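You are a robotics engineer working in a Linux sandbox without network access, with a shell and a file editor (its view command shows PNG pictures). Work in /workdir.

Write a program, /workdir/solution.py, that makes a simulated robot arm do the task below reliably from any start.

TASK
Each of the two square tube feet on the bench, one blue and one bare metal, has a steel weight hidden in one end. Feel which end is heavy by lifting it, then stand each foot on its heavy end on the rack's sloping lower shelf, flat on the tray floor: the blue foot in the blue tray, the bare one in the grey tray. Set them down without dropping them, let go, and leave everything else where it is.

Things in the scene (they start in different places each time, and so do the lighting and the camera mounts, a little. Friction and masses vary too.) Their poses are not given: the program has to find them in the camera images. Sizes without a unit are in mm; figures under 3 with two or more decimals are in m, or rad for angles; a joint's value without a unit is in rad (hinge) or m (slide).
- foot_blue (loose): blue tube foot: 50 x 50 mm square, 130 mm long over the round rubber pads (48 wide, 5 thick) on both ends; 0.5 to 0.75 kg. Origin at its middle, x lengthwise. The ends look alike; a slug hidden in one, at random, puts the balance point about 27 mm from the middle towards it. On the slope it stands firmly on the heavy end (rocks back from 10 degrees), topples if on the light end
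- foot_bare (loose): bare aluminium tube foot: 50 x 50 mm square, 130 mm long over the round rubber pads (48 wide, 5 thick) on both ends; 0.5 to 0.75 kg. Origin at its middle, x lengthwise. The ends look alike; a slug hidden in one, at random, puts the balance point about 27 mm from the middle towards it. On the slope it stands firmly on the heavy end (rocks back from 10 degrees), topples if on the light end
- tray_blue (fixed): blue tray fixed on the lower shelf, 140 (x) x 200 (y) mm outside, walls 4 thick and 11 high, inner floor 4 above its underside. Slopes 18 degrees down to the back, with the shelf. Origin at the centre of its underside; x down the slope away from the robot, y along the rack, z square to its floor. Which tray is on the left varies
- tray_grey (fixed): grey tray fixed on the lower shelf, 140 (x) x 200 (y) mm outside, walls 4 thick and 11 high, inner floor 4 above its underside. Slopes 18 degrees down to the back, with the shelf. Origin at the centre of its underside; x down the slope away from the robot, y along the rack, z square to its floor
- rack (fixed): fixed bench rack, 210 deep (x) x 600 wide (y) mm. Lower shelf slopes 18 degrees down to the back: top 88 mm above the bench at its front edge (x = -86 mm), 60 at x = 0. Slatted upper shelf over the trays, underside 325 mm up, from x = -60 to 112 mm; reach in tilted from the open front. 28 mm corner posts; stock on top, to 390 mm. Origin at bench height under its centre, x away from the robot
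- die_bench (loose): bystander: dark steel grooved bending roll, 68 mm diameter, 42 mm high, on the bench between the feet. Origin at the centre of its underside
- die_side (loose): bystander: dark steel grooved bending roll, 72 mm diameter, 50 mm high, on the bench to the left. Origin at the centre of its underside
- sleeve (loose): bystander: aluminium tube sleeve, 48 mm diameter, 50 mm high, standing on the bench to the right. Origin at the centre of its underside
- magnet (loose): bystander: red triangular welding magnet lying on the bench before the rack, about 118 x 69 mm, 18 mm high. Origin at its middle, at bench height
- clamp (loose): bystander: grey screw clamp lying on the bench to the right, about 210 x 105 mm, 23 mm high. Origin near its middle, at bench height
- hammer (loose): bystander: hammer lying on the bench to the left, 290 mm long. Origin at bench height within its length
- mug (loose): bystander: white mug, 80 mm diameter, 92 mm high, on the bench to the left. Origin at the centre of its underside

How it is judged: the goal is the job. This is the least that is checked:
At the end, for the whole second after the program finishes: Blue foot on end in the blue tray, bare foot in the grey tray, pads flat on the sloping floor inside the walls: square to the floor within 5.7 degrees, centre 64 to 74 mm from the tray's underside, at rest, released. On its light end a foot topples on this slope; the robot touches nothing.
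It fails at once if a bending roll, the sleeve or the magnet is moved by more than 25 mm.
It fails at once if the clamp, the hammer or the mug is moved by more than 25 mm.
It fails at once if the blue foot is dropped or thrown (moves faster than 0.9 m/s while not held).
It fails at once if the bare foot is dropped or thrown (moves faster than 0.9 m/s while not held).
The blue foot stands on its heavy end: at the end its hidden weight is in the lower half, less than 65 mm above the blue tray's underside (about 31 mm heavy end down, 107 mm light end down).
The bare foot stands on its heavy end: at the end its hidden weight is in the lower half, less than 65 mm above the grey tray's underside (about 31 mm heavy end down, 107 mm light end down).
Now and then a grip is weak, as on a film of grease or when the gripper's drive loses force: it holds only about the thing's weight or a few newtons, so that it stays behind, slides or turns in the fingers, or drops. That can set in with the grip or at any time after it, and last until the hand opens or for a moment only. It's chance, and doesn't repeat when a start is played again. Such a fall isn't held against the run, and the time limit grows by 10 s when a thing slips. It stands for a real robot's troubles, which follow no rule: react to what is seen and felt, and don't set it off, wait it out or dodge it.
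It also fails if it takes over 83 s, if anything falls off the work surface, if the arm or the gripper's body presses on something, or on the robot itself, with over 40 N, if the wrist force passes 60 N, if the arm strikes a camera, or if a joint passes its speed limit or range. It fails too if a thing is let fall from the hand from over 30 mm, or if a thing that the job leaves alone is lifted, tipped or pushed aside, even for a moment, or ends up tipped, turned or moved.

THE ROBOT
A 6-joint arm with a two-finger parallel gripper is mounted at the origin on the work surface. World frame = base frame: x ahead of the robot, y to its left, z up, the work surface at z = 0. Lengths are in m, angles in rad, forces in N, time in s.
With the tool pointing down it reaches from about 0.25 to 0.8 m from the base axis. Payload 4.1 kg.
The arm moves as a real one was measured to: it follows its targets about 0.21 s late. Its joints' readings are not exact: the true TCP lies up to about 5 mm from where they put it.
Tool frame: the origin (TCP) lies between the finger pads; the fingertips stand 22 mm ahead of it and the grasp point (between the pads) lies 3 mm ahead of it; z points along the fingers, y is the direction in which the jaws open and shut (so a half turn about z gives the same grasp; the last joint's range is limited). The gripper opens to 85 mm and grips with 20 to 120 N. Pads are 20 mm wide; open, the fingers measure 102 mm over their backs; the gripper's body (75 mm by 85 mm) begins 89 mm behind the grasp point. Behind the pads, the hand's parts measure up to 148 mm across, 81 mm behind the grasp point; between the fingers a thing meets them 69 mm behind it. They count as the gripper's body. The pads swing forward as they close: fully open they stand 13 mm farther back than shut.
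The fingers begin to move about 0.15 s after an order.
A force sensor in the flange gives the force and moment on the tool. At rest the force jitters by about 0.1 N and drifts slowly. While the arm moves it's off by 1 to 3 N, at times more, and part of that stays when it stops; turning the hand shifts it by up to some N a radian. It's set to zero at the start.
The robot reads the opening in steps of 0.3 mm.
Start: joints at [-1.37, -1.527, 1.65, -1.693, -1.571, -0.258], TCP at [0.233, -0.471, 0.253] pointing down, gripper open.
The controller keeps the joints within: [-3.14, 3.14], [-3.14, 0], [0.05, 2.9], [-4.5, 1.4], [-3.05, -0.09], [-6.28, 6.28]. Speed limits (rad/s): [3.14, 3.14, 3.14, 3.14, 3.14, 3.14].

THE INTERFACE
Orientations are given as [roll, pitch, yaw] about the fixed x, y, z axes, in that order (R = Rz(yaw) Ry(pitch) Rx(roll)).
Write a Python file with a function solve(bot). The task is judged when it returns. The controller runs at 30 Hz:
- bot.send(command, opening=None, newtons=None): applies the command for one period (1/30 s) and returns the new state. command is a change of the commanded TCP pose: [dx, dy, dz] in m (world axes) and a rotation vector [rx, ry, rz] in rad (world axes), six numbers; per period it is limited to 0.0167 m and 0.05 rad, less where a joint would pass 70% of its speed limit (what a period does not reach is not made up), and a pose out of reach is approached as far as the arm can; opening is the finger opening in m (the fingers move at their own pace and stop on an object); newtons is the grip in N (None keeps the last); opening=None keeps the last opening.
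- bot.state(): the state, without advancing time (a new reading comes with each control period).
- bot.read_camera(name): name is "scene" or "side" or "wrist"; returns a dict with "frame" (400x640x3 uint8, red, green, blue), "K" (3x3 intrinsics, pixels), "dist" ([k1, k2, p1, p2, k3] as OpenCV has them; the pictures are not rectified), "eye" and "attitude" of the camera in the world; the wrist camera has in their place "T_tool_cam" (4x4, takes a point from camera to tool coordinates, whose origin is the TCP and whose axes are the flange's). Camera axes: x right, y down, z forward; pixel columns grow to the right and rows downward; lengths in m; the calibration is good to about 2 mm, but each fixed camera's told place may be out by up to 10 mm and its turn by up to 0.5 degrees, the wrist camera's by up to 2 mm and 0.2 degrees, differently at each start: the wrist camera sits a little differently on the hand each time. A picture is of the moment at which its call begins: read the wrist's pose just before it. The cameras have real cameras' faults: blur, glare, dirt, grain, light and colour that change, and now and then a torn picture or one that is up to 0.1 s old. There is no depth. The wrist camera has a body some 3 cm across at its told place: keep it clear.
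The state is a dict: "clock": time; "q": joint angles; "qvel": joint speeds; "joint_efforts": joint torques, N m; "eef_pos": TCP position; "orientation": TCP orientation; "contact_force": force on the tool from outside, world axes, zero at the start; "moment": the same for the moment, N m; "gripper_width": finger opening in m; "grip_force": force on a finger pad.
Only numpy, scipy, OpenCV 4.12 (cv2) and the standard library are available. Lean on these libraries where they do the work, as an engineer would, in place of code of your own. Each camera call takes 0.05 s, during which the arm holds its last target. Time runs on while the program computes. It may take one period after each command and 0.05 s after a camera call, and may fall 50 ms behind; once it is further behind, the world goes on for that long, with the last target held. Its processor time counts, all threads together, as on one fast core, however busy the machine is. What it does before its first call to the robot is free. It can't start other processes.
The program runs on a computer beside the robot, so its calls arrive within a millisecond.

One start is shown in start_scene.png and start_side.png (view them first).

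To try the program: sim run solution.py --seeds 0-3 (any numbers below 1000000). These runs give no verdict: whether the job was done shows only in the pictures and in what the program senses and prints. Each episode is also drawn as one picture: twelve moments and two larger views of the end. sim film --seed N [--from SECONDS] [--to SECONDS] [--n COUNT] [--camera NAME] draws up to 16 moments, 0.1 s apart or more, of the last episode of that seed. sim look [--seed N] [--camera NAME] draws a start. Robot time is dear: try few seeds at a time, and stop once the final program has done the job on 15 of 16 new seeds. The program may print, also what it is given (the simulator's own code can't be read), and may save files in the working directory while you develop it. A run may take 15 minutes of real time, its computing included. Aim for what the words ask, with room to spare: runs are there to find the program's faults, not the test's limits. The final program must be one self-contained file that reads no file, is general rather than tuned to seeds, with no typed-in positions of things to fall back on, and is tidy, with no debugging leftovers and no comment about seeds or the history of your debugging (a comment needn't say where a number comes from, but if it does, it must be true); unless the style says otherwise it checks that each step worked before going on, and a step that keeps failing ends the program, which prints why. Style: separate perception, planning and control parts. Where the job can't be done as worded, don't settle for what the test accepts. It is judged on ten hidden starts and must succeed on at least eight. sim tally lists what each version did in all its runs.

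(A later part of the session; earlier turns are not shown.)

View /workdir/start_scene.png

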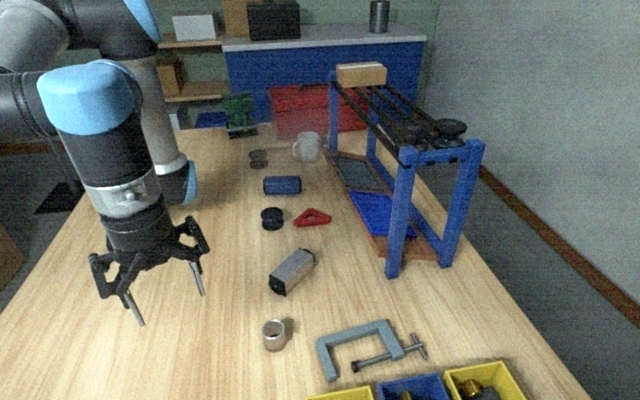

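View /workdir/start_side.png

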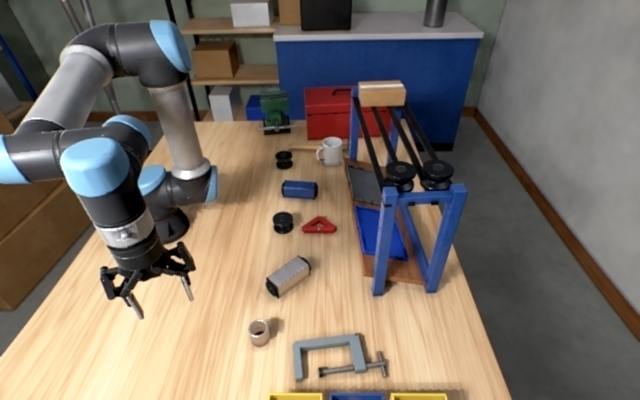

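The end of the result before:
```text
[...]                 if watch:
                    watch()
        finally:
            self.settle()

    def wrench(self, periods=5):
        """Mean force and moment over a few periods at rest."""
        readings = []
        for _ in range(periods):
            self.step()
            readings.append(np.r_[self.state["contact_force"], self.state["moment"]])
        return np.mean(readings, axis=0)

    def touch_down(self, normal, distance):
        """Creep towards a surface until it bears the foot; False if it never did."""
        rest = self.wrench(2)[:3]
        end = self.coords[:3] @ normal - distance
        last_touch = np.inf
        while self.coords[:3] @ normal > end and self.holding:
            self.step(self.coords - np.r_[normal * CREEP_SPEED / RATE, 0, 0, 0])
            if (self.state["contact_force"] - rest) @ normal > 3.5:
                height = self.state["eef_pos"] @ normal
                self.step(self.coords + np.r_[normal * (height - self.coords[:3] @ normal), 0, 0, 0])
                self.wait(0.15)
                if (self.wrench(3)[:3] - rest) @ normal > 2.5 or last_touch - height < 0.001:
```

```bash
cd /workdir && wc -l solution.py && sed -n 1,600p solution.py
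```

```bash
cd /workdir && sed -n 600,1200p solution.py
```

```text
1172 solution.py
"""Stand two weighted tube feet on their heavy ends in the trays of a sloping shelf.

Parts: PERCEPTION fits models of the feet and trays to wrist-camera pictures, PLANNING
turns poses into grasps and timed paths, CONTROL drives the arm and reads its senses,
and TASK sequences and checks the steps.  Poses are 4x4 matrices; units are m, rad, N, s.
"""
import contextlib
import copy
import functools
import itertools
from dataclasses import dataclass

import cv2
import numpy as np
from scipy.spatial.transform import Rotation

cv2.setNumThreads(1)

FOOT_HALF_LENGTH = 0.065
FOOT_HALF_WIDTH = 0.025
TUBE_HALF_LENGTH = 0.0565           # the metal between the black ends
PAD_RADIUS = 0.024
FOOT_OUTLINE = np.array([(x, 0, z) for x in (-FOOT_HALF_LENGTH, FOOT_HALF_LENGTH) for z in (-PAD_RADIUS, PAD_RADIUS)])
FOOT_WEIGHT = (4.9, 7.4)
SLOPE = np.radians(18)
SHELF_HEIGHT = 0.060                # at the rack's x = 0
TRAY_HALF = np.array([0.070, 0.100])
TRAY_FLOOR = 0.004
TRAY_RIM = 0.011
UP = np.array([0.0, 0.0, 1.0])


def pose(position=(0, 0, 0), rpy=(0, 0, 0)):
    """Pose, or a stack of poses, from positions and fixed-axis roll, pitch and yaw."""
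    position, rpy = np.broadcast_arrays(np.asarray(position, float), np.asarray(rpy, float))
    T = np.zeros(position.shape[:-1] + (4, 4))
    T[..., :3, :3] = Rotation.from_euler("xyz", np.array(rpy)).as_matrix()
    T[..., :3, 3] = position
    T[..., 3, 3] = 1
    return T


def columns(*values):
    """Stack numbers and equally long arrays side by side."""
    return np.stack(np.broadcast_arrays(*values), axis=-1)


def shifted(T, offset):
    return pose(offset) @ T


def transform(T, points):
    return np.asarray(points) @ np.swapaxes(T[..., :3, :3], -1, -2) + T[..., None, :3, 3]


# ---------------------------------------------------------------- PERCEPTION

MIN_SCORE = 0.35                    # least support for a foot to count as seen

# Where the hand hides the scene from the wrist camera (pixels).
HAND_OPEN = [(0, 400), (112, 290), (160, 278), (198, 250), (240, 216), (256, 218), (252, 258),
             (226, 300), (234, 312), (302, 310), (344, 282), (331, 218), (352, 216), (388, 272),
             (436, 284), (494, 400)]
HAND_HOLDING = [(10, 400), (150, 280), (200, 268), (226, 268), (232, 314), (294, 314), (306, 286),
                (320, 264), (372, 264), (410, 290), (480, 400)]


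class View:
    """A wrist picture as log brightness and log colour ratios, with the pose it was taken from."""

    def __init__(self, shot, tool, holding=False):
        camera = tool @ shot["T_tool_cam"]
        self.eye = camera[:3, 3]
        self.projection = shot["K"] @ np.linalg.inv(camera)[:3]
        frame = cv2.GaussianBlur(shot["frame"].astype(np.float32), (0, 0), 0.7)
        red, green, blue = cv2.split(np.log(frame + 8))
        seen = np.ones(red.shape, np.float32)
        cv2.fillPoly(seen, [np.array(HAND_HOLDING if holding else HAND_OPEN)], 0)
        self.sharp = cv2.merge([(red + green + blue) / 3, red - blue, red - green, seen])
        self.soft = cv2.GaussianBlur(self.sharp, (0, 0), 1.5)
        sparse = self.soft[::8, ::8]
        self.wood_redness = np.percentile(sparse[sparse[..., 3] > 0.99, 1], 70)

    def project(self, points):
        h = points @ self.projection[:, :3].T + self.projection[:, 3]
        return (h[..., :2] / np.maximum(h[..., 2:], 1e-3)).astype(np.float32)

    def sample(self, pixels, soft=False):
        """Brightness, red/blue, red/green and visibility at N x ... pixels."""
        flat = np.ascontiguousarray(pixels.reshape(len(pixels), -1, 2), np.float32)
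        values = cv2.remap(self.soft if soft else self.sharp, flat, None, cv2.INTER_LINEAR)
        return values.reshape(pixels.shape[:-1] + (4,))

    def look_at(self, points):
        """Smoothed samples of the picture where it shows a list of points."""
        pixels = np.resize(self.project(points), (len(points) // 256 + 1, 256, 2))      # cv2.remap limits the rows
        return self.sample(pixels, soft=True).reshape(-1, 4)[:len(points)]

    def wood(self, points):
        """Which points are seen against bare wood, which is redder than the things on it, and which are seen."""
        values = self.look_at(points)
        seen = values[:, 3] > 0.99
        return seen & (values[:, 1] > self.wood_redness - 0.18), seen

    def steps(self, a, b, inner, soft):
        """Mean step (inside less outside) across the pixel segments a-b, and the share seen.

        `inner` gives for each segment a pixel on its inner side."""
        reach, count = (3.0, 3) if soft else (1.4, 6)
        along = b - a
        normal = along[..., ::-1] * np.float32([1, -1])
        normal *= reach / (np.linalg.norm(normal, axis=-1, keepdims=True) + 1e-6)
        normal *= np.sign(((inner - a) * normal).sum(-1, keepdims=True))
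        step, seen = 0, 0
        for share in (np.arange(count, dtype=np.float32) + 0.5) / count:
            point = a + share * along
            inside, outside = self.sample(point + normal, soft), self.sample(point - normal, soft)
            valid = np.minimum(inside[..., 3], outside[..., 3]) > 0.99
            step = step + (inside - outside)[..., :3] * valid[..., None]
            seen = seen + valid
        return step / np.maximum(seen, 1)[..., None], seen / count


def saturate(contrast, half):
    contrast = np.maximum(contrast, 0)
    return contrast / (contrast + half)


def differs(step):
    return saturate(np.linalg.norm(step * np.float32([0.7, 1, 1]), axis=-1), 0.2)


def in_batches(function, rows, size=2000):
    return np.concatenate([function(rows[i:i + size]) for i in range(0, len(rows), size)] + [[]])


def refine(score, start, spread, rounds=6, count=120):
    """Climb a batch score function from `start` by the cross-entropy method."""
    rng = np.random.default_rng(0)
    best, mean, cov = np.array(start, float), np.array(start, float), np.diag(np.square(spread))
    floor = 0.004 * cov
    for _ in range(rounds):
        trials = np.vstack([best, rng.multivariate_normal(mean, cov, count)])
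        scores = score(trials)
        elite = trials[np.argsort(-scores)[:count // 8]]
        best, mean, cov = elite[0], elite.mean(0), 1.5 * np.cov(elite.T) + floor
    return best, float(scores.max())


FACE_NORMALS = np.array([(0, 1, 0), (0, 0, 1), (0, -1, 0), (0, 0, -1)], float)
# Long edge k of the tube joins faces k and k + 1; the edges are rounded.
EDGE_OFFSETS = 0.0238 * (FACE_NORMALS + np.roll(FACE_NORMALS, -1, axis=0))
ALONG = np.array([1.0, 0.0, 0.0])
EDGE_KNOTS = (EDGE_OFFSETS[:, None] + np.linspace(-0.054, 0.054, 4)[:, None] * ALONG).reshape(-1, 3)
END_SEGMENTS = np.array([FOOT_HALF_WIDTH * n + end * TUBE_HALF_LENGTH * ALONG + side * 0.017 * np.cross(n, ALONG)
                         for end in (-1, 1) for n in FACE_NORMALS for side in (-1, 1)])
FACE_POINTS = (FOOT_HALF_WIDTH * FACE_NORMALS[:, None] + np.linspace(-0.045, 0.045, 7)[:, None] * ALONG).reshape(-1, 3)


def facing(view, feet):
    """How squarely each side face of each foot pose looks at the camera (0 if away)."""
    eye = np.einsum("nji,nj->ni", feet[:, :3, :3], view.eye - feet[:, :3, 3])
    return np.maximum(eye @ FACE_NORMALS.T - FOOT_HALF_WIDTH, 0) / np.linalg.norm(eye, axis=1, keepdims=True)


def outline_support(views, feet, soft):
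    """Support, 0 to 1, for the two long outlines of each foot pose; an outline that no view shows counts as weak."""
    support, weight = np.full((len(feet), 2), 0.01), np.full((len(feet), 2), 0.08)
    for view in views:
        knots = view.project(transform(feet, EDGE_KNOTS)).reshape(-1, 4, 4, 2)
        step, seen = view.steps(knots[:, :, :-1], knots[:, :, 1:], view.project(feet[:, :3, 3])[:, None, None], soft)
        shown = facing(view, feet) > 0
        next_shown = np.roll(shown, -1, axis=1)
        for k, outline in enumerate((shown & ~next_shown, next_shown & ~shown)):
            w = seen * outline[..., None] / 3
            support[:, k] += (differs(step) * w).sum((1, 2))
            weight[:, k] += w.sum((1, 2))
    return support / weight


def foot_score(views, feet, soft=False):
    """Support, 0 to 1, for each foot pose: two black ends, even faces and two long outlines."""
    support, weight = np.full((len(feet), 3), 0.01), np.full((len(feet), 3), 0.08)
    for view in views:
        faces = np.square(facing(view, feet))
        ends = view.project(transform(feet, END_SEGMENTS)).reshape(-1, 2, 4, 2, 2)
        points = view.project(transform(feet, FACE_POINTS)).reshape(-1, 4, 7, 2)
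        step, seen = view.steps(ends[..., 0, :], ends[..., 1, :], points[:, None, :, 3], soft)
        w = seen * faces[:, None]
        support[:, :2] += (saturate(step[..., 0], 0.3) * w).sum(2)
        weight[:, :2] += w.sum(2)

        values = view.sample(points, soft=True)
        valid = values[..., 3] > 0.99
        change = np.linalg.norm(np.diff(values[..., :3], axis=2), axis=-1)
        w = (valid[..., 1:] & valid[..., :-1]) * faces[..., None] / 6
        support[:, 2] += ((1 - saturate(change, 0.15)) * w).sum((1, 2))
        weight[:, 2] += w.sum((1, 2))
    parts = np.hstack([support / weight, outline_support(views, feet, soft)])
    return np.exp(np.log(parts + 0.01).mean(1))


def black_ends(views, feet):
    """How dark and colourless, 0 to 1, the end faces look where the views show them."""
    support, weight = 0.06, 0.1
    for view, end in itertools.product(views, (-1, 1)):
        ray = view.eye - feet[:, :3, 3] - end * FOOT_HALF_LENGTH * feet[:, :3, 0]
        shown = np.maximum(end * (ray * feet[:, :3, 0]).sum(1) / np.linalg.norm(ray, axis=1), 0)
        values = view.sample(view.project(transform(feet, 0.016 * FACE_NORMALS + end * FOOT_HALF_LENGTH * ALONG)))
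        black = saturate(np.log(180) - values[..., 0], 0.4) * (1 - saturate(np.abs(values[..., 1]) - 0.15, 0.3))
        w = (values[..., 3] > 0.99) * np.square(shown)[:, None] / 4
        support, weight = support + (black * w).sum(1), weight + w.sum(1)
    return support / weight


def blueness(views, foot):
    """Mean log ratio of blue to red on the foot's faces: near 0 for bare metal, higher for blue paint."""
    colours, weights = [], []
    for view in views:
        values = view.look_at(transform(foot, FACE_POINTS))
        colours.append(-values[:, 1])
        unglared = np.where(values[:, 0] < np.log(200), 1, 0.02)
        weights.append((values[:, 3] > 0.99) * np.repeat(facing(view, foot[None])[0], 7) ** 2 * unglared)
    return float(np.average(np.concatenate(colours), weights=np.concatenate(weights) + 1e-9))


def lying(p):
    """Poses of a foot lying on the plane z = 0, from rows of x, y, yaw."""
    return pose(columns(p[..., 0], p[..., 1], FOOT_HALF_WIDTH), columns(0, 0, p[..., 2]))


def standing(p):
    """Poses of a foot standing on the plane z = 0, its own x pointing down, from rows of x, y, yaw."""
    return pose(columns(p[..., 0], p[..., 1], FOOT_HALF_LENGTH), columns(0, np.pi / 2, p[..., 2]))


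@dataclass
class Sighting:
    pose: np.ndarray
    score: float


def match_lying(views, x_range, y_range, keep):
    """The best matches for a foot lying flat on the bench."""
    spots = np.array(list(itertools.product(np.arange(*x_range, 0.008), np.arange(*y_range, 0.008), [FOOT_HALF_WIDTH])))
    wood, seen = np.sum([view.wood(spots) for view in views], axis=0)
    spots = spots[(seen > 0) & (2 * wood <= seen)]
    grid = np.array([(x, y, yaw) for x, y, _ in spots for yaw in np.radians(np.arange(0, 180, 10))])
    scores = in_batches(lambda p: foot_score(views, lying(p), soft=True), grid)
    found = []
    while len(found) < keep and scores.any():
        start = grid[scores.argmax()]
        scores[np.linalg.norm(grid[:, :2] - start[:2], axis=1) < 0.025] = 0
        p, score = refine(lambda p: foot_score(views, lying(p)), start, (0.004, 0.004, 0.07), 5, 80)
        found.append(Sighting(lying(p), score))
    return found


class Changes:
    """How a round of pictures differs from an earlier round taken from the same places."""

    def __init__(self, views, earlier):
        self.views = views
        self.differences = [copy.copy(view) for view in views]
        for difference, then in zip(self.differences, earlier):
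            exposure = np.median((difference.soft - then.soft)[:220:4, ::4, :3], axis=(0, 1))
            difference.sharp = difference.sharp.copy()
            difference.sharp[..., :3] -= then.sharp[..., :3] + exposure
            difference.soft = cv2.GaussianBlur(difference.sharp, (0, 0), 1.5)

    def at(self, points):
        """How much the pictures changed, 0 to 1, where they show the points."""
        change, weight = 0, 1e-3
        for difference in self.differences:
            values = difference.look_at(points)
            seen = values[:, 3] > 0.99
            change = change + seen * saturate(np.linalg.norm(values[:, :3], axis=1) - 0.05, 0.12)
            weight = weight + seen
        return change / weight

    def score(self, feet, soft=False):
        """Support for a foot whose body and outlines were not there before."""
        body = self.at(transform(feet, EDGE_KNOTS * (1, 0.7, 0.7)).reshape(-1, 3)).reshape(len(feet), -1).mean(1)
        outlines = outline_support(self.differences, feet, soft).min(1)
        return foot_score(self.views, feet, soft) * np.sqrt(outlines * black_ends(self.views, feet)) * body / 0.4


def tray_poses(p):
    """Left and right tray poses from rows of x, y, yaw, half spacing and height."""
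    middle = pose(columns(p[..., 0], p[..., 1], p[..., 4]), columns(0, SLOPE, p[..., 2]))
    return [middle @ pose(columns(0, side * p[..., 3], 0)) for side in (1, -1)]


TRAY_CORNERS = np.array([(-1, -1, 0), (-1, 1, 0), (1, 1, 0), (1, -1, 0)]) * np.append(TRAY_HALF, 0)
TRAY_WALLS = np.array([(-1, 0, 0), (0, 1, 0), (1, 0, 0), (0, -1, 0)], float)     # outward normals


def tray_score(views, p, soft=False):
    """Support for a pair of trays: all round them the shelf is redder than they are."""
    shares = np.linspace(0.04, 0.96, 4)[:, None]
    outline = TRAY_CORNERS[:, None] * (1 - shares) + np.roll(TRAY_CORNERS, -1, axis=0)[:, None] * shares
    support, weight = 0, 0
    for view, trays in itertools.product(views, tray_poses(p)):
        eye = np.einsum("nji,nj->ni", trays[:, :3, :3], view.eye - trays[:, :3, 3])
        wall_hidden = eye @ TRAY_WALLS.T < np.tile(TRAY_HALF, 2)
        points = outline + wall_hidden[..., None, None] * TRAY_RIM * UP
        knots = view.project(transform(trays, points.reshape(len(p), -1, 3))).reshape(-1, 4, 4, 2)
        step, seen = view.steps(knots[:, :, :-1], knots[:, :, 1:], view.project(trays[:, :3, 3])[:, None, None], soft)
        support = support + (saturate(-step[..., 1] - step[..., 2], 0.6) * seen).sum(2)
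        weight = weight + seen.sum(2)
    return (support / (weight + 0.5)) @ np.array([0.3, 0.3, 0.1, 0.3])


def find_trays(views):
    """Poses of the blue and the grey tray by the name of their foot, or None."""
    grid = np.array(list(itertools.product(np.arange(0.6, 0.85, 0.012), np.arange(-0.14, 0.14, 0.012),
                                           np.arange(-0.2, 0.21, 0.05), [0.118], [SHELF_HEIGHT])))
    start = grid[tray_score(views, grid, soft=True).argmax()]
    p, score = refine(lambda p: tray_score(views, p), start, (0.006, 0.006, 0.03, 0.004, 0.004), 10, 200)
    trays = tray_poses(p)
    floor = np.array(list(itertools.product((-0.03, 0, 0.03), (-0.06, 0, 0.06), [TRAY_FLOOR])))
    blue = [-np.median([view.look_at(transform(tray, floor))[:, 1] for view in views]) for tray in trays]
    if score < 0.33 or abs(p[4] - SHELF_HEIGHT) > 0.015 or abs(blue[0] - blue[1]) < 0.15:
        return None
    return {"blue": trays[np.argmax(blue)], "bare": trays[np.argmin(blue)]}


def distance(points, feet):
    """Distance from each point to the middle of the nearest foot."""
    none = np.full(np.shape(points)[:-1], np.inf)
    return np.min([none] + [np.linalg.norm(points - foot[:3, 3], axis=-1) for foot in feet], axis=0)


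def find_feet(views, trays):
    """Poses by name of the two feet lying on the bench before the rack, or None."""
    rack_front = min(tray[0, 3] for tray in trays.values()) - TRAY_HALF[0]
    feet = []
    for s in sorted(match_lying(views, (0.27, rack_front), (-0.40, 0.40), keep=6), key=lambda s: -s.score):
        if s.score > MIN_SCORE and distance(s.pose[:3, 3], feet) > 0.08:
            feet.append(s.pose)
    colours = [blueness(views, foot) for foot in feet[:2]]
    if len(colours) < 2 or np.ptp(colours) < 0.12:
        return None
    return {"blue": feet[np.argmax(colours)], "bare": feet[np.argmin(colours)]}


FALLEN_ATTITUDES = pose(rpy=[(0, np.radians(pitch), np.radians(yaw)) for pitch in range(0, 91, 18)
                             for yaw in range(0, {0: 180, 90: 90}.get(pitch, 360), 15)])


def shelf_height(trays, points):
    """Height of points above the trays' floor; above the bench for those in front of the rack."""
    local = transform(np.linalg.inv(trays["blue"]), points)
    return np.where(local[..., 0] > -0.08, local[..., 2] - TRAY_FLOOR, points[..., 2])


def squared_up(foot, surface):
    """The nearest pose in which the foot lies or stands flat on a surface."""
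    local = np.linalg.inv(surface) @ foot
    k = np.abs(local[2, :3]).argmax()
    turn = Rotation.align_vectors(UP, local[:3, k] * np.sign(local[2, k]))[0]
    local[:3, :3] = turn.as_matrix() @ local[:3, :3]
    local[2, 3] = FOOT_HALF_WIDTH if k else FOOT_HALF_LENGTH
    return surface @ local


def free_fit(score, foot):
    """Refine a foot's pose under a score function, without assuming what it rests on."""
    def moved(p):
        return foot @ pose(p[..., :3], p[..., 3:])

    p, _ = refine(lambda p: score(moved(p), soft=True), np.zeros(6), [0.006] * 3 + [0.12] * 3, 4, 200)
    p, best = refine(lambda p: score(moved(p)), p, [0.003] * 3 + [0.05] * 3, 6, 160)
    return Sighting(moved(p), best)


def find_fallen_foot(name, changes, trays, colours, home, others):
    """Pose of a foot that may have come to rest anyhow on the bench or the shelf, or None."""
    views = changes.views
    spots = np.array(list(itertools.product(np.arange(0.27, trays[name][0, 3] + 0.12, 0.01),
                                            np.arange(-0.42, 0.42, 0.01), np.arange(0.025, 0.16, 0.0125))))
    height = shelf_height(trays, spots)
    spots = spots[(height > 0.018) & (height < 0.075) & (distance(spots, others) > 0.06)]
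    spots = spots[changes.at(spots) > 0.45]
    wood, seen = np.sum([view.wood(spots) for view in views], axis=0)
    spots = spots[wood < seen]
    axes = FALLEN_ATTITUDES[:, :3, 0]
    ends = spots[:, None, None] + np.array([[-0.05], [0.05]]) * axes[:, None]
    resting = np.abs(shelf_height(trays, ends).min(2) - 0.022) < 0.012
    # A foot lying crosswise on the shelf is out of reach, and the rack's rails would pass for one.
    crosswise = (spots[:, :1] > trays[name][0, 3] - 0.03) & (np.abs(axes @ trays[name][:3, 1]) > 0.6)
    spot, attitude = np.nonzero(resting & ~crosswise)
    change = changes.at(ends[spot, attitude].reshape(-1, 3)).reshape(-1, 2).min(1)
    likely = np.argsort(-change)[:8000]
    feet = pose(spots[spot[likely]]) @ FALLEN_ATTITUDES[attitude[likely]]
    scores = in_batches(lambda part: changes.score(part, soft=True), feet)

    found = []
    while len(found) < 5 and scores.any():
        start = feet[scores.argmax()]
        scores[(distance(feet[:, :3, 3], [start]) < 0.025) & (np.abs(feet[:, :3, 0] @ start[:3, 0]) > 0.9)] = 0
        found.append(free_fit(changes.score, start))
    found += match_lying(views, home[0] + np.array([-0.03, 0.03]), home[1] + np.array([-0.03, 0.03]), keep=1)
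    for s in found:
        colour = blueness(views, s.pose)
        if min(colours, key=lambda other: abs(colours[other] - colour)) != name:
            s.score *= 0.5
    best = max(found, key=lambda s: s.score, default=None)
    if best is None or best.score < MIN_SCORE:
        return None
    surfaces = np.eye(4), trays[name] @ pose(TRAY_FLOOR * UP)
    flat = max((refit_foot(views, squared_up(best.pose, surface)) for surface in surfaces), key=lambda s: s.score)
    return flat.pose if flat.score > 0.9 * foot_score(views, best.pose[None])[0] else best.pose


def refit_foot(views, foot):
    """Refine a foot's pose by sliding and turning it on the face that it rests on."""
    order = np.argsort(np.abs(foot[2, :3]))
    slides, normal = np.eye(3)[order[:2]], np.eye(3)[order[2]]

    def moved(p):
        return foot @ pose(p[..., :2] @ slides, p[..., 2:] * normal)

    p, _ = refine(lambda p: foot_score(views, moved(p), soft=True), np.zeros(3), (0.006, 0.006, 0.08), 3, 160)
    p, score = refine(lambda p: foot_score(views, moved(p)), p, (0.002, 0.002, 0.03), 4, 80)
    return Sighting(moved(p), score)


RIM_ANGLES = np.linspace(0, 2 * np.pi, 17)
PAD_RIM = PAD_RADIUS * columns(0, np.cos(RIM_ANGLES), np.sin(RIM_ANGLES))


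def held_score(view, feet, soft=False):
    """Support for each pose of a foot seen close up, where rounded edges, caps and pads can be told apart."""
    n = len(feet)
    eye = np.einsum("nji,nj->ni", feet[:, :3, :3], view.eye - feet[:, :3, 3])
    centre = view.project(feet[:, :3, 3])
    faces = facing(view, feet)
    flat = 0.021                    # half width of a face between its rounded edges
    axes = flat * (FACE_NORMALS + np.roll(FACE_NORMALS, -1, axis=0))
    outward = np.cross(eye[:, None] - axes, ALONG)
    outward *= np.sign((outward * axes).sum(-1, keepdims=True)) / np.linalg.norm(outward, axis=-1, keepdims=True)
    outline = ((faces > 0) != np.roll(faces > 0, -1, axis=1))[..., None]
    front = FACE_NORMALS[faces.argmax(1)][:, None]
    borders = 0.0245 * front + flat * np.array([[-1], [1]]) * np.cross(front, ALONG)
    stations = np.linspace(-0.054, 0.054, 5)[:, None] * ALONG

    def darker(step):
        return saturate(-step[..., 0], 0.3)

    def lighter(step):
        return saturate(step[..., 0] + np.abs(step[..., 1]), 0.3)

    # (polylines in the foot's frame, what their inner side should look like, weight)
    features = [((axes + 0.0035 * outward)[:, :, None] + stations, differs, outline),
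                (borders[:, :, None] + stations, differs, 0.5)]
    for end in (-1, 1):
        side_shown = eye @ (PAD_RIM[1:] + PAD_RIM[:-1]).T / 2 > PAD_RADIUS ** 2
        rim_outline = side_shown != (end * eye[:, :1] > FOOT_HALF_LENGTH)
        rim = np.tile(PAD_RIM + end * FOOT_HALF_LENGTH * ALONG, (n, 1, 1, 1))
        cap = end * np.array([[0.0568], [0.0597]]) * ALONG
        features += [((borders + end * TUBE_HALF_LENGTH * ALONG)[:, None], lighter, 2),
                     (rim, darker, 0.7 * rim_outline[:, None]),
                     ((axes + 0.004 * outward)[:, :, None] + cap, darker, 2 * outline)]
    support, weight = 0, 20
    for lines, look, share in features:
        pixels = view.project(transform(feet, lines.reshape(n, -1, 3))).reshape(lines.shape[:-1] + (2,))
        step, seen = view.steps(pixels[:, :, :-1], pixels[:, :, 1:], centre[:, None, None], soft)
        support = support + (look(step) * seen * share).sum((1, 2))
        weight = weight + (seen * share).sum((1, 2))
    return support / weight


def find_held_foot(view, before):
    """The pose in the hand of a foot that has slipped, from a view taken in the tool frame.

    Flat pads only let it turn about the jaw axis and slide, as far as the palm;
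    poses that leave it barely between the pads count for less."""
    def moved(p):
        along, across, turn, sideways = p.T
        return pose(columns(0, sideways, 0), columns(0, turn, 0)) @ centred @ pose(columns(along, 0, across))

    def possible(p):
        return (np.abs(p[:, 1]) < 0.027) & (transform(moved(p), FOOT_OUTLINE)[..., 2].min(1) > -0.078)

    def score(p):
        return held_score(view, moved(p)) * possible(p) * (1 - 200 * np.square(p[:, 1]))

    centred = shifted(before, -before[:3, 3])
    grid = np.array(list(itertools.product(np.arange(-0.072, 0.073, 0.003), np.arange(-0.024, 0.025, 0.008),
                                           np.radians(np.arange(-90, 90, 7.5)), [0])))
    grid = grid[possible(grid)]
    scores = held_score(view, moved(grid), soft=True)
    fits = []
    for _ in range(6):
        start = grid[scores.argmax()]
        scores[np.linalg.norm((grid - start) / (0.010, 0.012, 0.2, 1), axis=1) < 1] = 0
        fits.append(refine(score, start, (0.003, 0.005, 0.08, 0.001), 7, 120))
    return moved(max(fits, key=lambda fit: fit[1])[0])


def clutter(views, points):
    """Share of the points that no view shows to be empty space above the bench."""
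    return 1 - np.any([view.wood(points)[0] for view in views], axis=0).mean() if views else 0


# ---------------------------------------------------------------- PLANNING

RATE = 30
LAG = 6                             # periods by which the arm trails its targets
TOOL_LENGTH = 0.1864                # flange to TCP
LINKS = [(0.1625, 0, np.pi / 2), (0, -0.425, 0), (0, -0.3922, 0),       # Denavit-Hartenberg d, a, alpha
         (0.1333, 0, np.pi / 2), (0.0997, 0, -np.pi / 2), (0.0996, 0, 0)]
JOINT_RANGE = np.array([(-3.14, 3.14), (-3.14, 0), (0.05, 2.9), (-4.5, 1.4), (-3.05, -0.09), (-6.28, 6.28)])
JOINT_SPEED = 1.9
TURN_SPEED = 1.4
GRASP_LEAN = np.radians(13)         # the hand leans over the light end, which keeps the wrist high at the rack
POINT_DOWN = Rotation.from_euler("x", np.pi)


class Failure(Exception):
    """A step that cannot be completed."""


def to_pose(coords):
    """Tool pose from path coordinates: position, swing from straight down (x, y) and twist."""
    T = pose(coords[:3])
    swing, twist = Rotation.from_rotvec([coords[3], coords[4], 0]), Rotation.from_euler("z", coords[5])
    T[:3, :3] = (swing * twist * POINT_DOWN).as_matrix()
    return T


def to_coords(T, near_twist):
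    """Path coordinates of a tool pose, with the nearest twist that the last joint allows."""
    axis = np.cross(-UP, T[:3, 2])
    swing = axis / (np.linalg.norm(axis) + 1e-12) * np.arccos(np.clip(-T[2, 2], -1, 1))
    rest = Rotation.from_rotvec(-swing).as_matrix() @ T[:3, :3]
    twists = np.arctan2(rest[1, 0], rest[0, 0]) + 2 * np.pi * np.arange(-1, 2)
    twists = twists[np.abs(twists) < 4.8]
    return np.r_[T[:3, 3], swing[:2], twists[np.abs(twists - near_twist).argmin()]]


def link_frames(q):
    """Base frame, the six link frames and the tool frame."""
    frames = [np.diag([-1.0, -1.0, 1.0, 1.0])]
    for angle, (d, a, alpha) in zip(q, LINKS):
        c, s, ca, sa = np.cos(angle), np.sin(angle), np.cos(alpha), np.sin(alpha)
        link = [[c, -s * ca, s * sa, a * c], [s, c * ca, -c * sa, a * s], [0, sa, ca, d], [0, 0, 0, 1]]
        frames.append(frames[-1] @ link)
    frames.append(frames[-1] @ [[0, 1, 0, 0], [-1, 0, 0, 0], [0, 0, 1, TOOL_LENGTH], [0, 0, 0, 1]])
    return np.array(frames)


def pose_change(start, end):
    """Translation and world rotation vector that take one pose to another."""
    return np.r_[end[:3, 3] - start[:3, 3], Rotation.from_matrix(end[:3, :3] @ start[:3, :3].T).as_rotvec()]


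def solve_joints(target, q):
    """Joint angles near q for a tool pose, by Newton's method; None if out of reach or range."""
    for _ in range(12):
        frames = link_frames(q)
        error = pose_change(frames[-1], target)
        if np.abs(error).max() < 1e-3:
            return q if np.all((q > JOINT_RANGE[:, 0] + 0.03) & (q < JOINT_RANGE[:, 1] - 0.03)) else None
        axes = frames[:6, :3, 2]
        jacobian = np.hstack([np.cross(axes, frames[-1, :3, 3] - frames[:6, :3, 3]), axes]).T
        q = q + np.clip(np.linalg.lstsq(jacobian, error, rcond=None)[0], -0.5, 0.5)
    return None


def plan_path(start, q, targets, speeds, blend=0.33):
    """Path coordinates, one row per period, through the target poses with rounded corners."""
    knots, times = [start], [0.0]
    for target, speed in zip(targets, np.broadcast_to(speeds, len(targets))):
        begin = knots[-1]
        end = to_coords(target, begin[5])
        pieces = int(max(np.linalg.norm(end[:3] - begin[:3]) / 0.12, np.linalg.norm(end[3:] - begin[3:]) / 0.6)) + 1
        for coords in np.linspace(begin, end, pieces + 1)[1:]:
            next_q = solve_joints(to_pose(coords), q)
            if next_q is None:
                raise Failure(f"the arm cannot reach {np.round(coords[:3], 3)}")
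            change = pose_change(to_pose(knots[-1]), to_pose(coords))
            times.append(times[-1] + max(np.linalg.norm(change[:3]) / speed, np.linalg.norm(change[3:]) / TURN_SPEED,
                                         np.abs(next_q - q).max() / JOINT_SPEED, 1e-3))
            knots.append(coords)
            q = next_q
    window = np.hanning(int(blend * RATE) + 2)[1:-1]
    clock = np.arange(2 - len(window), np.ceil(times[-1] * RATE) + len(window)) / RATE
    return np.column_stack([np.convolve(np.interp(clock, times, column), window / window.sum(), "valid")
                            for column in np.transpose(knots)])


def backed_off(tool, distance=0.1):
    return shifted(tool, -distance * tool[:3, 2])


def look_pose(x, y, pitch):
    """Hand above the bench's things, pitched ahead from straight down, camera on its far side."""
    return pose((x, y, 0.22), (np.pi, -pitch, 0))
```

```text
    return pose((x, y, 0.22), (np.pi, -pitch, 0))


def end_for_end(foot):
    return foot @ pose(rpy=(0, 0, np.pi))


def seat_pose(tray):
    """The foot standing in the tray, heavy end (x) down and gripped face (z) to the front."""
    return tray @ pose((-0.008, 0, TRAY_FLOOR + FOOT_HALF_LENGTH), (np.pi, np.pi / 2, 0))


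def upright_in(tray, foot, tolerance=np.radians(5)):
    """Whether the foot is on end over the tray's floor."""
    local = np.linalg.inv(tray) @ foot
    bottom = local[:3, 3] - np.sign(local[2, 0]) * FOOT_HALF_LENGTH * local[:3, 0]
    return abs(local[2, 0]) > np.cos(tolerance) and np.all(np.abs(bottom[:2]) < TRAY_HALF - FOOT_HALF_WIDTH)


def lowest_edge(foot, normal):
    """Middle of the edge on which a held foot will touch a surface."""
    edges = transform(foot, FOOT_OUTLINE)
    return edges[(edges @ normal).argmin()]


def resting_turn(foot, normal, on_end):
    """The turn about the foot's y that sets it on end or lays it flat on a surface."""
    axis, jaws = foot[:3, 0 if on_end else 2], foot[:3, 1]
    axis = axis * np.sign(axis @ normal)
    return Rotation.from_rotvec(jaws * np.arctan2(np.cross(axis, normal) @ jaws, axis @ normal))


def pivot_shifts(tool, foot, normal, turn):
    """Shifts of the hand that tip a grounded foot about its edge while it swivels in the pads."""
    lever = tool[:3, 3] - lowest_edge(foot, normal)
    return [Rotation.from_rotvec(share * turn.as_rotvec()).apply(lever) - lever - 0.001 * normal
            for share in (0.25, 0.5, 0.75, 1)]


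def resting_pose(foot, surface, on_end):
    """The pose in which a foot that touches a surface comes to rest on it."""
    normal = surface[:3, 2]
    turn, edge = resting_turn(foot, normal, on_end), lowest_edge(foot, normal)
    rest = pose(edge + turn.apply(foot[:3, 3] - edge))
    rest[:3, :3] = turn.as_matrix() @ foot[:3, :3]
    height = FOOT_HALF_LENGTH if on_end else FOOT_HALF_WIDTH
    return shifted(rest, (height - (rest[:3, 3] - surface[:3, 3]) @ normal) * normal)


# The hand as spheres (x, y, z, radius) in the tool frame.
FINGER_SPHERES = np.array([(0, side * y, z, r) for side in (-1, 1)
                           for y, z, r in ((0.038, 0.010, 0.011), (0.040, -0.030, 0.018), (0.054, -0.075, 0.020))])
BODY_SPHERES = np.array([(0, 0, z, 0.042) for z in (-0.12, -0.16, -0.20, -0.24)]
                        + [(0, 0, -0.29, 0.055), (0.081, 0.022, -0.166, 0.02)])
FINGER_ROOM = np.array(list(itertools.product((-0.011, 0, 0.011), (-0.047, -0.040, 0.040, 0.047), (0.012, -0.005))))
HEADROOM = 0.06                     # the wrist and the hand's body pass over feet, rolls and sleeve
CARRY_HEIGHT = HEADROOM + FOOT_HALF_WIDTH
# (lean, shift along the foot, cost): the first suits the rack, the others are for feet that fell.
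GRASPS = [(GRASP_LEAN, 0, 0), (GRASP_LEAN, -0.03, 3), (GRASP_LEAN, 0.03, 3),
          (np.radians(30), -0.015, 3.5), (np.radians(45), -0.02, 4), (np.radians(62), -0.025, 7)]


class Planner:
    """Chooses hand poses that keep clear of the bench, the rack and the robot's own base."""

    def __init__(self, trays):
        middle = np.mean([tray[:3, 3] for tray in trays.values()], axis=0)
        shelf = trays["blue"].copy()
        shelf[:3, 3] = middle
        rack = pose(middle * (1, 1, 0), (0, 0, np.arctan2(shelf[1, 0], shelf[0, 0])))
        self.rack = rack
        self.boxes = [(shelf, (-0.082, -0.31, -0.1), (0.14, 0.31, TRAY_RIM)),
                      (rack, (-0.06, -0.31, 0.325), (0.125, 0.31, 0.39)),
                      (rack, (-0.07, 0.265, 0), (0.125, 0.31, 0.39)),
                      (rack, (-0.07, -0.31, 0), (0.125, -0.265, 0.39))]

    def is_clear(self, tool):
        coords = to_coords(tool, 0.0)
        bearing = np.arctan2(tool[1, 3], tool[0, 3]) - 0.35
        q = solve_joints(tool, np.array([bearing, -1.5, 2.1, -2.2 + coords[4], -1.57, bearing - coords[5]]))
        if q is None:
            return False
        frames = link_frames(q)
        wrist = np.vstack([np.linspace(frames[3, :3, 3], frames[2, :3, 3], 5), frames[4, :3, 3]])
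        centres = np.vstack([transform(tool, FINGER_SPHERES[:, :3]), transform(tool, BODY_SPHERES[:, :3]), wrist])
        radii = np.r_[FINGER_SPHERES[:, 3], BODY_SPHERES[:, 3], np.full(len(wrist), 0.058)]
        floor = np.where(np.arange(len(radii)) < len(FINGER_SPHERES), 0.002, HEADROOM)
        gaps = [centres[:, 2] - radii - floor, [np.linalg.norm(wrist[-1] - frames[1, :3, 3]) - 0.21]]
        for frame, low, high in self.boxes:
            local = transform(np.linalg.inv(frame), centres)
            gaps.append(np.linalg.norm(local - np.clip(local, low, high), axis=1) - radii)
        return np.concatenate(gaps).min() > 0

    def depth_in_rack(self, foot):
        """How far a foot reaches past a line a little before the shelf's front edge."""
        return transform(np.linalg.inv(self.rack) @ foot, FOOT_OUTLINE)[:, 0].max() + 0.11

    def grasp(self, foot, heavy_known, twist, views):
        """The best grasp and the foot's pose relabelled for it: gripped face z, hand leaning over -x."""
        options = []
        views = views if self.depth_in_rack(foot) < 0.06 else []        # clutter is judged against the bench's wood
        for roll, flip, (lean, shift, cost), side in itertools.product(range(4), (0, 1), GRASPS, (0, 1)):
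            frame = foot @ pose(rpy=(roll * np.pi / 2, 0, 0)) @ pose(rpy=(0, 0, flip * np.pi))
            tool = frame @ pose((shift, 0, 0.005), (np.pi, -lean, 0)) @ pose(rpy=(0, 0, side * np.pi))
            if tool[2, 2] < -0.45 and abs(tool[2, 1]) < 0.3:
                cost += 2.5 * flip * heavy_known + 0.6 * abs(to_coords(tool, twist)[5] - twist) + 0.1 * side
                cost += 16 * max(clutter(views, transform(tool, FINGER_ROOM)) - 0.1, 0)
                options.append((cost, tool, frame))
        for _, tool, frame in sorted(options, key=lambda option: option[0]):
            if self.is_clear(tool) and self.is_clear(backed_off(tool)):
                return tool, frame
        raise Failure("the foot lies where the hand cannot get at it")

    def approach(self, start, tool, foot):
        """Hand poses that lead to a short way off a grasp, passing over the foot."""
        def raised(T):
            return shifted(T, max(transform(foot, FOOT_OUTLINE)[:, 2].max() + 0.07 - T[2, 3], 0) * UP)

        leave = backed_off(start) if start[2, 3] < 0.1 else start
        hover = backed_off(tool)
        return [leave, *(T for T in (raised(leave), raised(hover)) if self.is_clear(T)), hover]

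    def seating(self, tray, held, spot):
        """Hand poses that take a held foot into its tray; None if the hand would not fit.

        The foot is swung round over a free spot until its heavy end faces the robot, then
        raised on end before the rack and brought in along the slope, above the tray's rim."""
        turned = pose((*spot, CARRY_HEIGHT), (0, 0, np.arctan2(-tray[1, 0], -tray[0, 0]))) @ np.linalg.inv(held)
        seat = seat_pose(tray) @ np.linalg.inv(held)
        over = shifted(seat, 0.022 * tray[:3, 2])
        route = turned, shifted(over, -0.11 * tray[:3, 0]), over, seat
        return route if all(map(self.is_clear, route)) else None

    def way_out(self, tool, held):
        """Hand poses that raise a held foot, and draw it straight out if it is in or under the rack."""
        back = -self.rack[:3, 0]
        overhang = self.depth_in_rack(tool @ held) - 0.025
        if overhang > 0 and transform(tool @ held, FOOT_OUTLINE)[:, 2].max() < 0.07:
            first = shifted(tool, 0.007 * UP + overhang * back)
        else:
            first = shifted(tool, 0.015 * UP)
        raised = backed_off(first, 0.035)
        depth = self.depth_in_rack(raised @ held)
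        rise = max(0.115 - transform(raised @ held, FOOT_OUTLINE)[:, 2].min(), 0)
        return first, raised, shifted(raised, rise * UP + depth * back) if depth > 0 else raised

    def bench_pose(self, spot, held, coords):
        """The nearest hand pose that has the held foot at rest on the bench at a spot, lying if possible."""
        for posture in (lying, standing):
            options = [posture(np.array([*spot, yaw])) @ pose(rpy=(roll, 0, flip)) @ np.linalg.inv(held)
                       for yaw in np.arange(8) * np.pi / 4 for roll in (0, np.pi) for flip in (0, np.pi)]
            options = [tool for tool in options if tool[2, 2] < -0.6]
            for tool in sorted(options, key=lambda T: np.linalg.norm(to_coords(T, coords[5])[3:] - coords[3:])):
                if self.is_clear(shifted(tool, 0.005 * UP)) and self.is_clear(shifted(tool, 0.1 * UP)):
                    return tool
        raise Failure("there is no way to put the foot down as it is held")


# ---------------------------------------------------------------- CONTROL

OPEN = 0.075
GRIP_FORCE = 40                     # a harder grip swings the pads forward and presses the foot into the bench
BUMP_FORCE = 12
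CREEP_SPEED = 0.011
SENSOR_OFFSET = 0.28                # moments are read about a point this far behind the TCP


class Upset(Exception):
    """Something unexpected was seen or felt; the step can be tried again."""


class Arm:
    """Tracks the commanded tool pose, follows paths and reads the senses."""

    def __init__(self, bot):
        self.bot = bot
        self.state = bot.state()
        self.coords = to_coords(self.tool, 0.0)
        self.pad_forces = []        # one per period
        self.step(opening=OPEN, newtons=GRIP_FORCE)

    @property
    def tool(self):
        return pose(self.state["eef_pos"], self.state["orientation"])

    @property
    def target(self):
        return to_pose(self.coords)

    @property
    def holding(self):
        return 0.042 < self.state["gripper_width"] < 0.057 and max(self.pad_forces[-LAG:]) > 0.3

    def step(self, coords=None, **fingers):
        coords = self.coords if coords is None else coords
        self.state = self.bot.send(pose_change(self.target, to_pose(coords)), **fingers)
        self.coords = coords
        self.pad_forces.append(self.state["grip_force"])

    def wait(self, seconds):
        for _ in range(round(seconds * RATE)):
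            self.step()

    def settle(self):
        """Wait until the arm has stopped, and take up any command that the controller cut short."""
        for _ in range(RATE):
            self.step()
            error = pose_change(self.tool, self.target)
            if np.linalg.norm(error[:3]) < 0.002 and np.abs(self.state["qvel"]).max() < 0.02:
                break
        if np.linalg.norm(error[:3]) > 0.004 or np.linalg.norm(error[3:]) > 0.02:
            self.coords = to_coords(self.tool, self.coords[5])

    def move(self, *targets, speed=0.4, watch=None, bump=BUMP_FORCE):
        """Follow a path; a sudden force makes the arm give way, and `watch` may raise Upset too."""
        path = plan_path(self.coords, self.state["q"], targets, speed)
        path = np.vstack([path, np.tile(path[-1], (LAG, 1))])
        forces = []
        try:
            for i, coords in enumerate(path):
                self.step(coords)
                forces.append(self.state["contact_force"])
                if np.linalg.norm(forces[-1] - forces[max(i - LAG, 0)]) > bump:
                    for earlier in path[max(i - LAG - 3, 0):i][::-1]:
                        self.step(earlier)
                    raise Upset("the hand bumped into something")
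                if watch:
                    watch()
        finally:
            self.settle()

    def wrench(self, periods=5):
        """Mean force and moment over a few periods at rest."""
        readings = []
        for _ in range(periods):
            self.step()
            readings.append(np.r_[self.state["contact_force"], self.state["moment"]])
        return np.mean(readings, axis=0)

    def touch_down(self, normal, distance):
        """Creep towards a surface until it bears the foot; False if it never did."""
        rest = self.wrench(2)[:3]
        end = self.coords[:3] @ normal - distance
        last_touch = np.inf
        while self.coords[:3] @ normal > end and self.holding:
            self.step(self.coords - np.r_[normal * CREEP_SPEED / RATE, 0, 0, 0])
            if (self.state["contact_force"] - rest) @ normal > 3.5:
                height = self.state["eef_pos"] @ normal
                self.step(self.coords + np.r_[normal * (height - self.coords[:3] @ normal), 0, 0, 0])
                self.wait(0.15)
                if (self.wrench(3)[:3] - rest) @ normal > 2.5 or last_touch - height < 0.001:
                    return True
                last_touch = height
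        return False

    def close(self):
        self.step(opening=0.0)
        self.wait_for_fingers()

    def release(self):
        """Ease the pads off first, so that their friction damps the foot as it settles."""
        if self.holding:
            for opening in self.state["gripper_width"] + np.linspace(0.001, 0.0045, 9):
                self.step(opening=opening)
        self.step(opening=OPEN)
        self.wait_for_fingers()

    def wait_for_fingers(self):
        self.wait(0.2)
        widths = []
        while len(widths) < 2 * RATE and (len(widths) < 4 or np.ptp(widths[-4:]) > 0.0005):
            self.step()
            widths.append(self.state["gripper_width"])

    def view(self):
        self.state = self.bot.state()
        return View(self.bot.read_camera("wrist"), self.tool)

    def hand_view(self):
        return View(self.bot.read_camera("wrist"), np.eye(4), holding=True)


class Grip:
    """Keeps track of where the foot is in the hand, and of whether it is firmly held."""

    def __init__(self, arm, held):
        self.arm = arm
        self.held = held            # the foot's pose in the tool frame
        self.closed_at = self.aloft_at = len(arm.pad_forces) - 1
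        self.upward_forces = []

    @property
    def foot(self):
        return self.arm.tool @ self.held

    @property
    def firm(self):
        """On a firm grip the pad force is very steady; it jumps as soon as the foot slides."""
        forces = self.arm.pad_forces
        in_range = 0.85 * GRIP_FORCE < min(forces[self.closed_at:]) and max(forces[self.closed_at:]) < 1.12 * GRIP_FORCE
        return self.arm.holding and in_range and np.ptp(forces[self.aloft_at:]) < 1.6

    def lift(self, height):
        self.arm.move(shifted(self.arm.target, height * UP), speed=0.08, bump=np.inf)
        self.aloft_at = len(self.arm.pad_forces) - 1

    def watch(self):
        self.upward_forces.append(self.arm.state["contact_force"][2])
        if not self.firm:
            raise Upset("it slipped in the fingers")

    def is_supported(self):
        """Whether something has taken the foot's weight off the wrist since it was last watched."""
        before = self.upward_forces[-3 * LAG:]
        return bool(before) and self.arm.wrench(3)[2] - np.median(before) > 0.6 * FOOT_WEIGHT[0]

    def find(self):
        """Look where a slipped foot now is in the hand."""
        if self.arm.holding:
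            self.held = find_held_foot(self.arm.hand_view(), self.held)
            self.arm.step()
        if not self.arm.holding:
            raise Upset("it fell from the hand")

    def balance_point(self, load):
        """Distance along the foot's x from its middle to its centre of mass, from the load on the wrist."""
        tool, foot = self.arm.tool, self.foot
        weight = np.clip(-load[2], *FOOT_WEIGHT)
        sensor = tool[:3, 3] - SENSOR_OFFSET * tool[:3, 2]
        about_middle = load[3:] - np.cross(foot[:3, 3] - sensor, -weight * UP)
        per_metre = np.cross(foot[:3, 0], -weight * UP)
        return about_middle @ per_metre / (per_metre @ per_metre)


# ---------------------------------------------------------------- TASK

SURVEY = [(0.37, -0.22, 0.0), (0.49, -0.11, 0.7), (0.49, 0.11, 0.7), (0.37, 0.22, 0.0)]     # hand x, y, pitch
WEIGHING_LIFT = 0.010
MAX_TRIES = 8


class Job:
    """Grips a foot, weighs it and seats it; whatever goes wrong, the foot is found and gripped afresh."""

    def __init__(self, bot):
        self.arm = Arm(bot)
        self.trays = self.planner = self.first_views = self.views = None
        self.feet = {}              # last known poses; x points to the heavy end once weighed
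        self.home = {}              # where each foot first lay, and so where the bench is free for it
        self.colours = {}
        self.weighed = set()
        self.between_fingers = None

    def say(self, text):
        print(f"[{self.arm.state['clock']:5.1f} s] {text}")

    def run(self):
        self.find_everything()
        tries = dict.fromkeys(self.feet, 0)
        while todo := [name for name in tries if not self.is_seated(name)]:
            name = min(todo, key=self.distance_to)
            tries[name] += 1
            if tries[name] > MAX_TRIES:
                raise Failure(f"the {name} foot is still not in its tray after {MAX_TRIES} tries")
            try:
                if name not in self.feet:
                    self.find_again(name)
                else:
                    self.handle(name)
            except Upset as upset:
                self.say(f"{name} foot: {upset}")
                self.feet.pop(name, None)
                if self.arm.holding:
                    self.arm.touch_down(UP, 0.15)
                self.withdraw()
                self.find_again(name)
        self.say("both feet stand on their heavy ends in their trays")

    def is_seated(self, name):
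        return name in self.feet and upright_in(self.trays[name], self.feet[name])

    def at_home(self, name):
        return np.linalg.norm(self.feet[name][:2, 3] - self.home[name]) < 0.03

    def distance_to(self, name):
        return np.linalg.norm(self.feet[name][:3, 3] - self.arm.tool[:3, 3]) if name in self.feet else np.inf

    def withdraw(self):
        """Open the hand and back it away from whatever it was near."""
        self.between_fingers = None
        if self.arm.state["gripper_width"] < OPEN - 0.003:
            self.arm.release()
        if self.arm.target[2, 3] < 0.18:
            self.arm.move(backed_off(self.arm.target), speed=0.25, bump=np.inf)

    def survey(self):
        """Take a picture from each station, starting at the nearer end of the bench."""
        order = -1 if self.arm.tool[1, 3] > 0 else 1
        views = []
        for station in SURVEY[::order]:
            self.arm.move(look_pose(*station))
            views.append(self.arm.view())
        self.views = views[::order]

    def find_everything(self):
        for _ in range(3):
            self.survey()
            self.trays = find_trays(self.views[1:3])
            self.feet = self.trays and find_feet(self.views, self.trays)
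            if self.feet:
                break
        else:
            raise Failure(f"the {'feet' if self.trays else 'trays'} cannot be made out")
        self.first_views = self.views
        self.planner = Planner(self.trays)
        for name, foot in self.feet.items():
            self.home[name] = foot[:2, 3]
            self.colours[name] = blueness(self.views, foot)
            self.say(f"{name} foot at {np.round(foot[:2, 3], 3)}, its tray at {np.round(self.trays[name][:2, 3], 3)}")

    def find_again(self, name):
        """Look for a lost foot, and check that it has not knocked the other one."""
        self.survey()
        changes = Changes(self.views, self.first_views)
        for other in filter(self.is_seated, list(self.feet)):
            upper_half = self.feet[other][:3, 3] + np.outer((0.02, 0.04, 0.055), self.trays[other][:3, 2])
            if changes.at(upper_half).mean() < 0.35:
                self.say(f"{other} foot no longer stands in its tray")
                del self.feet[other]
        self.weighed.discard(name)
        foot = find_fallen_foot(name, changes, self.trays, self.colours, self.home[name], self.feet.values())
        if foot is None:
            self.say(f"{name} foot not found")
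        else:
            self.feet[name] = foot
            self.say(f"{name} foot found at {np.round(foot[:3, 3], 3)}")

    def handle(self, name):
        """One grip: weigh the foot and seat it, or put it down ready for a better grip."""
        arm = self.arm
        grip, tare = self.take(name)
        start = arm.target
        lay_at_home = self.at_home(name) and grip.foot[2, 3] < FOOT_HALF_WIDTH + 0.005
        grip.lift(WEIGHING_LIFT)
        load = arm.wrench() - tare
        if not grip.firm or -load[2] < 0.6 * FOOT_WEIGHT[0]:
            self.say(f"{name} foot slipped as it was lifted")
            arm.touch_down(UP, WEIGHING_LIFT)
            arm.release()
            return
        route = self.weigh(name, grip, load) and self.planner.seating(self.trays[name], grip.held, self.home[name])
        if route:
            self.seat(name, grip, *route)
        elif lay_at_home:
            arm.touch_down(UP, WEIGHING_LIFT + 0.004)
            arm.release()
            self.feet[name] = start @ grip.held
            self.between_fingers = name if arm.tool[2, 3] < start[2, 3] + 0.003 else None
        else:
            self.put_down(name, grip)

    def take(self, name):
        """Close the hand on a foot; returns the grip and the wrist's reading without the foot."""
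        arm, known = self.arm, self.feet[name]
        surroundings = [] if self.at_home(name) else self.views
        tool, foot = self.planner.grasp(known, name in self.weighed, arm.coords[5], surroundings)
        if self.between_fingers != name or np.linalg.norm(pose_change(arm.target, tool)[3:]) > 2.5 * GRASP_LEAN:
            arm.move(*self.planner.approach(arm.target, tool, foot))
            if np.abs(known[2, :3]).max() > 0.9999:         # flat on the bench
                sighting = refit_foot([arm.view()], known)
            else:
                sighting = free_fit(functools.partial(foot_score, [arm.view(), *self.views]), known)
            if sighting.score < MIN_SCORE:
                raise Upset("it is not where it was last seen")
            tool, foot = (sighting.pose @ np.linalg.inv(known) @ T for T in (tool, foot))
            self.feet[name] = sighting.pose
        self.between_fingers = None
        arm.move(tool, speed=0.15)
        tare = arm.wrench()
        arm.close()
        if not arm.holding:
            raise Upset("the fingers did not close on it")
        return Grip(arm, np.linalg.inv(tool) @ foot), tare

    def weigh(self, name, grip, load):
        """Relabel the held foot so that x points to its heavy end; False if that cannot be felt."""
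        if abs(grip.foot[2, 0]) > 0.5:
            return False
        balance = grip.balance_point(load)
        self.say(f"{name} foot weighs {-load[2]:.1f} N and balances {1000 * balance:+.0f} mm from its middle")
        if not 0.008 < abs(balance) < 0.055:
            return False
        if balance < 0:
            grip.held = end_for_end(grip.held)
        self.weighed.add(name)
        return True

    def seat(self, name, grip, turned, entry, over, seat):
        """Carry the foot into its tray, set it down, let go and check that it stands."""
        arm, tray = self.arm, self.trays[name]
        floor = tray @ pose(TRAY_FLOOR * UP)
        just_above = shifted(seat, 0.009 * floor[:3, 2])
        grounded = False
        try:
            arm.move(*self.planner.way_out(arm.target, grip.held), turned, entry, over, just_above,
                     speed=(0.15, 0.2, 0.2, 0.3, 0.3, 0.2, 0.06), watch=grip.watch)
        except Upset as upset:
            self.say(f"{name} foot: {upset}")
            grounded = grip.is_supported()
            grip.find()
            if not upright_in(tray, grip.foot, np.radians(30 if grounded else 5)):
                return self.put_down(name, grip)
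        if not grounded and not self.lower(grip, floor):
            grip.find()
            return self.put_down(name, grip)
        foot = self.set_square(grip, floor, on_end=True)
        arm.release()
        arm.move(backed_off(arm.target, 0.11), speed=0.25)
        sighting = refit_foot([arm.view()], foot)
        if sighting.score < MIN_SCORE or not upright_in(tray, sighting.pose):
            raise Upset("it is not seen standing in its tray")
        self.feet[name] = sighting.pose
        self.say(f"{name} foot stands in its tray")

    def lower(self, grip, surface):
        """Lower the held foot until it is felt to touch a surface; False if it is not."""
        arm, normal = self.arm, surface[:3, 2]
        gap = (lowest_edge(grip.foot, normal) - surface[:3, 3]) @ normal
        if gap > 0.025:
            with contextlib.suppress(Upset):        # an early touch: the arm has backed away, so creep in again
                arm.move(shifted(arm.target, (0.018 - gap) * normal), speed=0.1 if grip.firm else 0.04)
        return arm.touch_down(normal, np.clip(gap, 0, 0.025) + 0.012)

    def set_square(self, grip, surface, on_end):
        """Tip a foot that touches a surface until it rests flat on it; returns its pose."""
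        arm, foot, normal = self.arm, grip.foot, surface[:3, 2]
        turn = resting_turn(foot, normal, on_end)
        if turn.magnitude() > np.radians(6):
            self.say(f"tipping the foot by {np.degrees(turn.magnitude()):.0f} degrees to set it square")
            targets = [shifted(arm.target, shift) for shift in pivot_shifts(arm.tool, foot, normal, turn)]
            with contextlib.suppress(Upset):        # it came flat early
                arm.move(*targets, speed=(0.025, 0.025, 0.018, CREEP_SPEED))
        return resting_pose(foot, surface, on_end)

    def put_down(self, name, grip):
        """Take the held foot back to its free place on the bench, to be picked up afresh."""
        arm, bench = self.arm, np.eye(4)

        def hover():
            above = shifted(self.planner.bench_pose(self.home[name], grip.held, arm.coords), 0.06 * UP)
            return shifted(above, max(0.13 - above[2, 3], 0) * UP)

        arm.move(*self.planner.way_out(arm.target, grip.held), hover(), speed=(0.15, 0.2, 0.25, 0.35), bump=25)
        if not grip.firm:
            grip.find()
            if np.abs(grip.foot[2, :3]).max() < np.cos(np.radians(20)):     # far from both lying and standing
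                arm.move(hover(), speed=0.2)
                grip.find()
        if not self.lower(grip, bench):
            grip.find()
            if not self.lower(grip, bench):
                raise Upset("it does not come to rest on the bench")
        self.feet[name] = self.set_square(grip, bench, on_end=abs(grip.foot[2, 0]) > 0.75)
        self.say(f"{name} foot put down on the bench")
        self.withdraw()


def solve(bot):
    job = Job(bot)
    try:
        job.run()
    except (Failure, Upset, bot.MotionError) as problem:
        job.say(f"stopped: {problem}")
```

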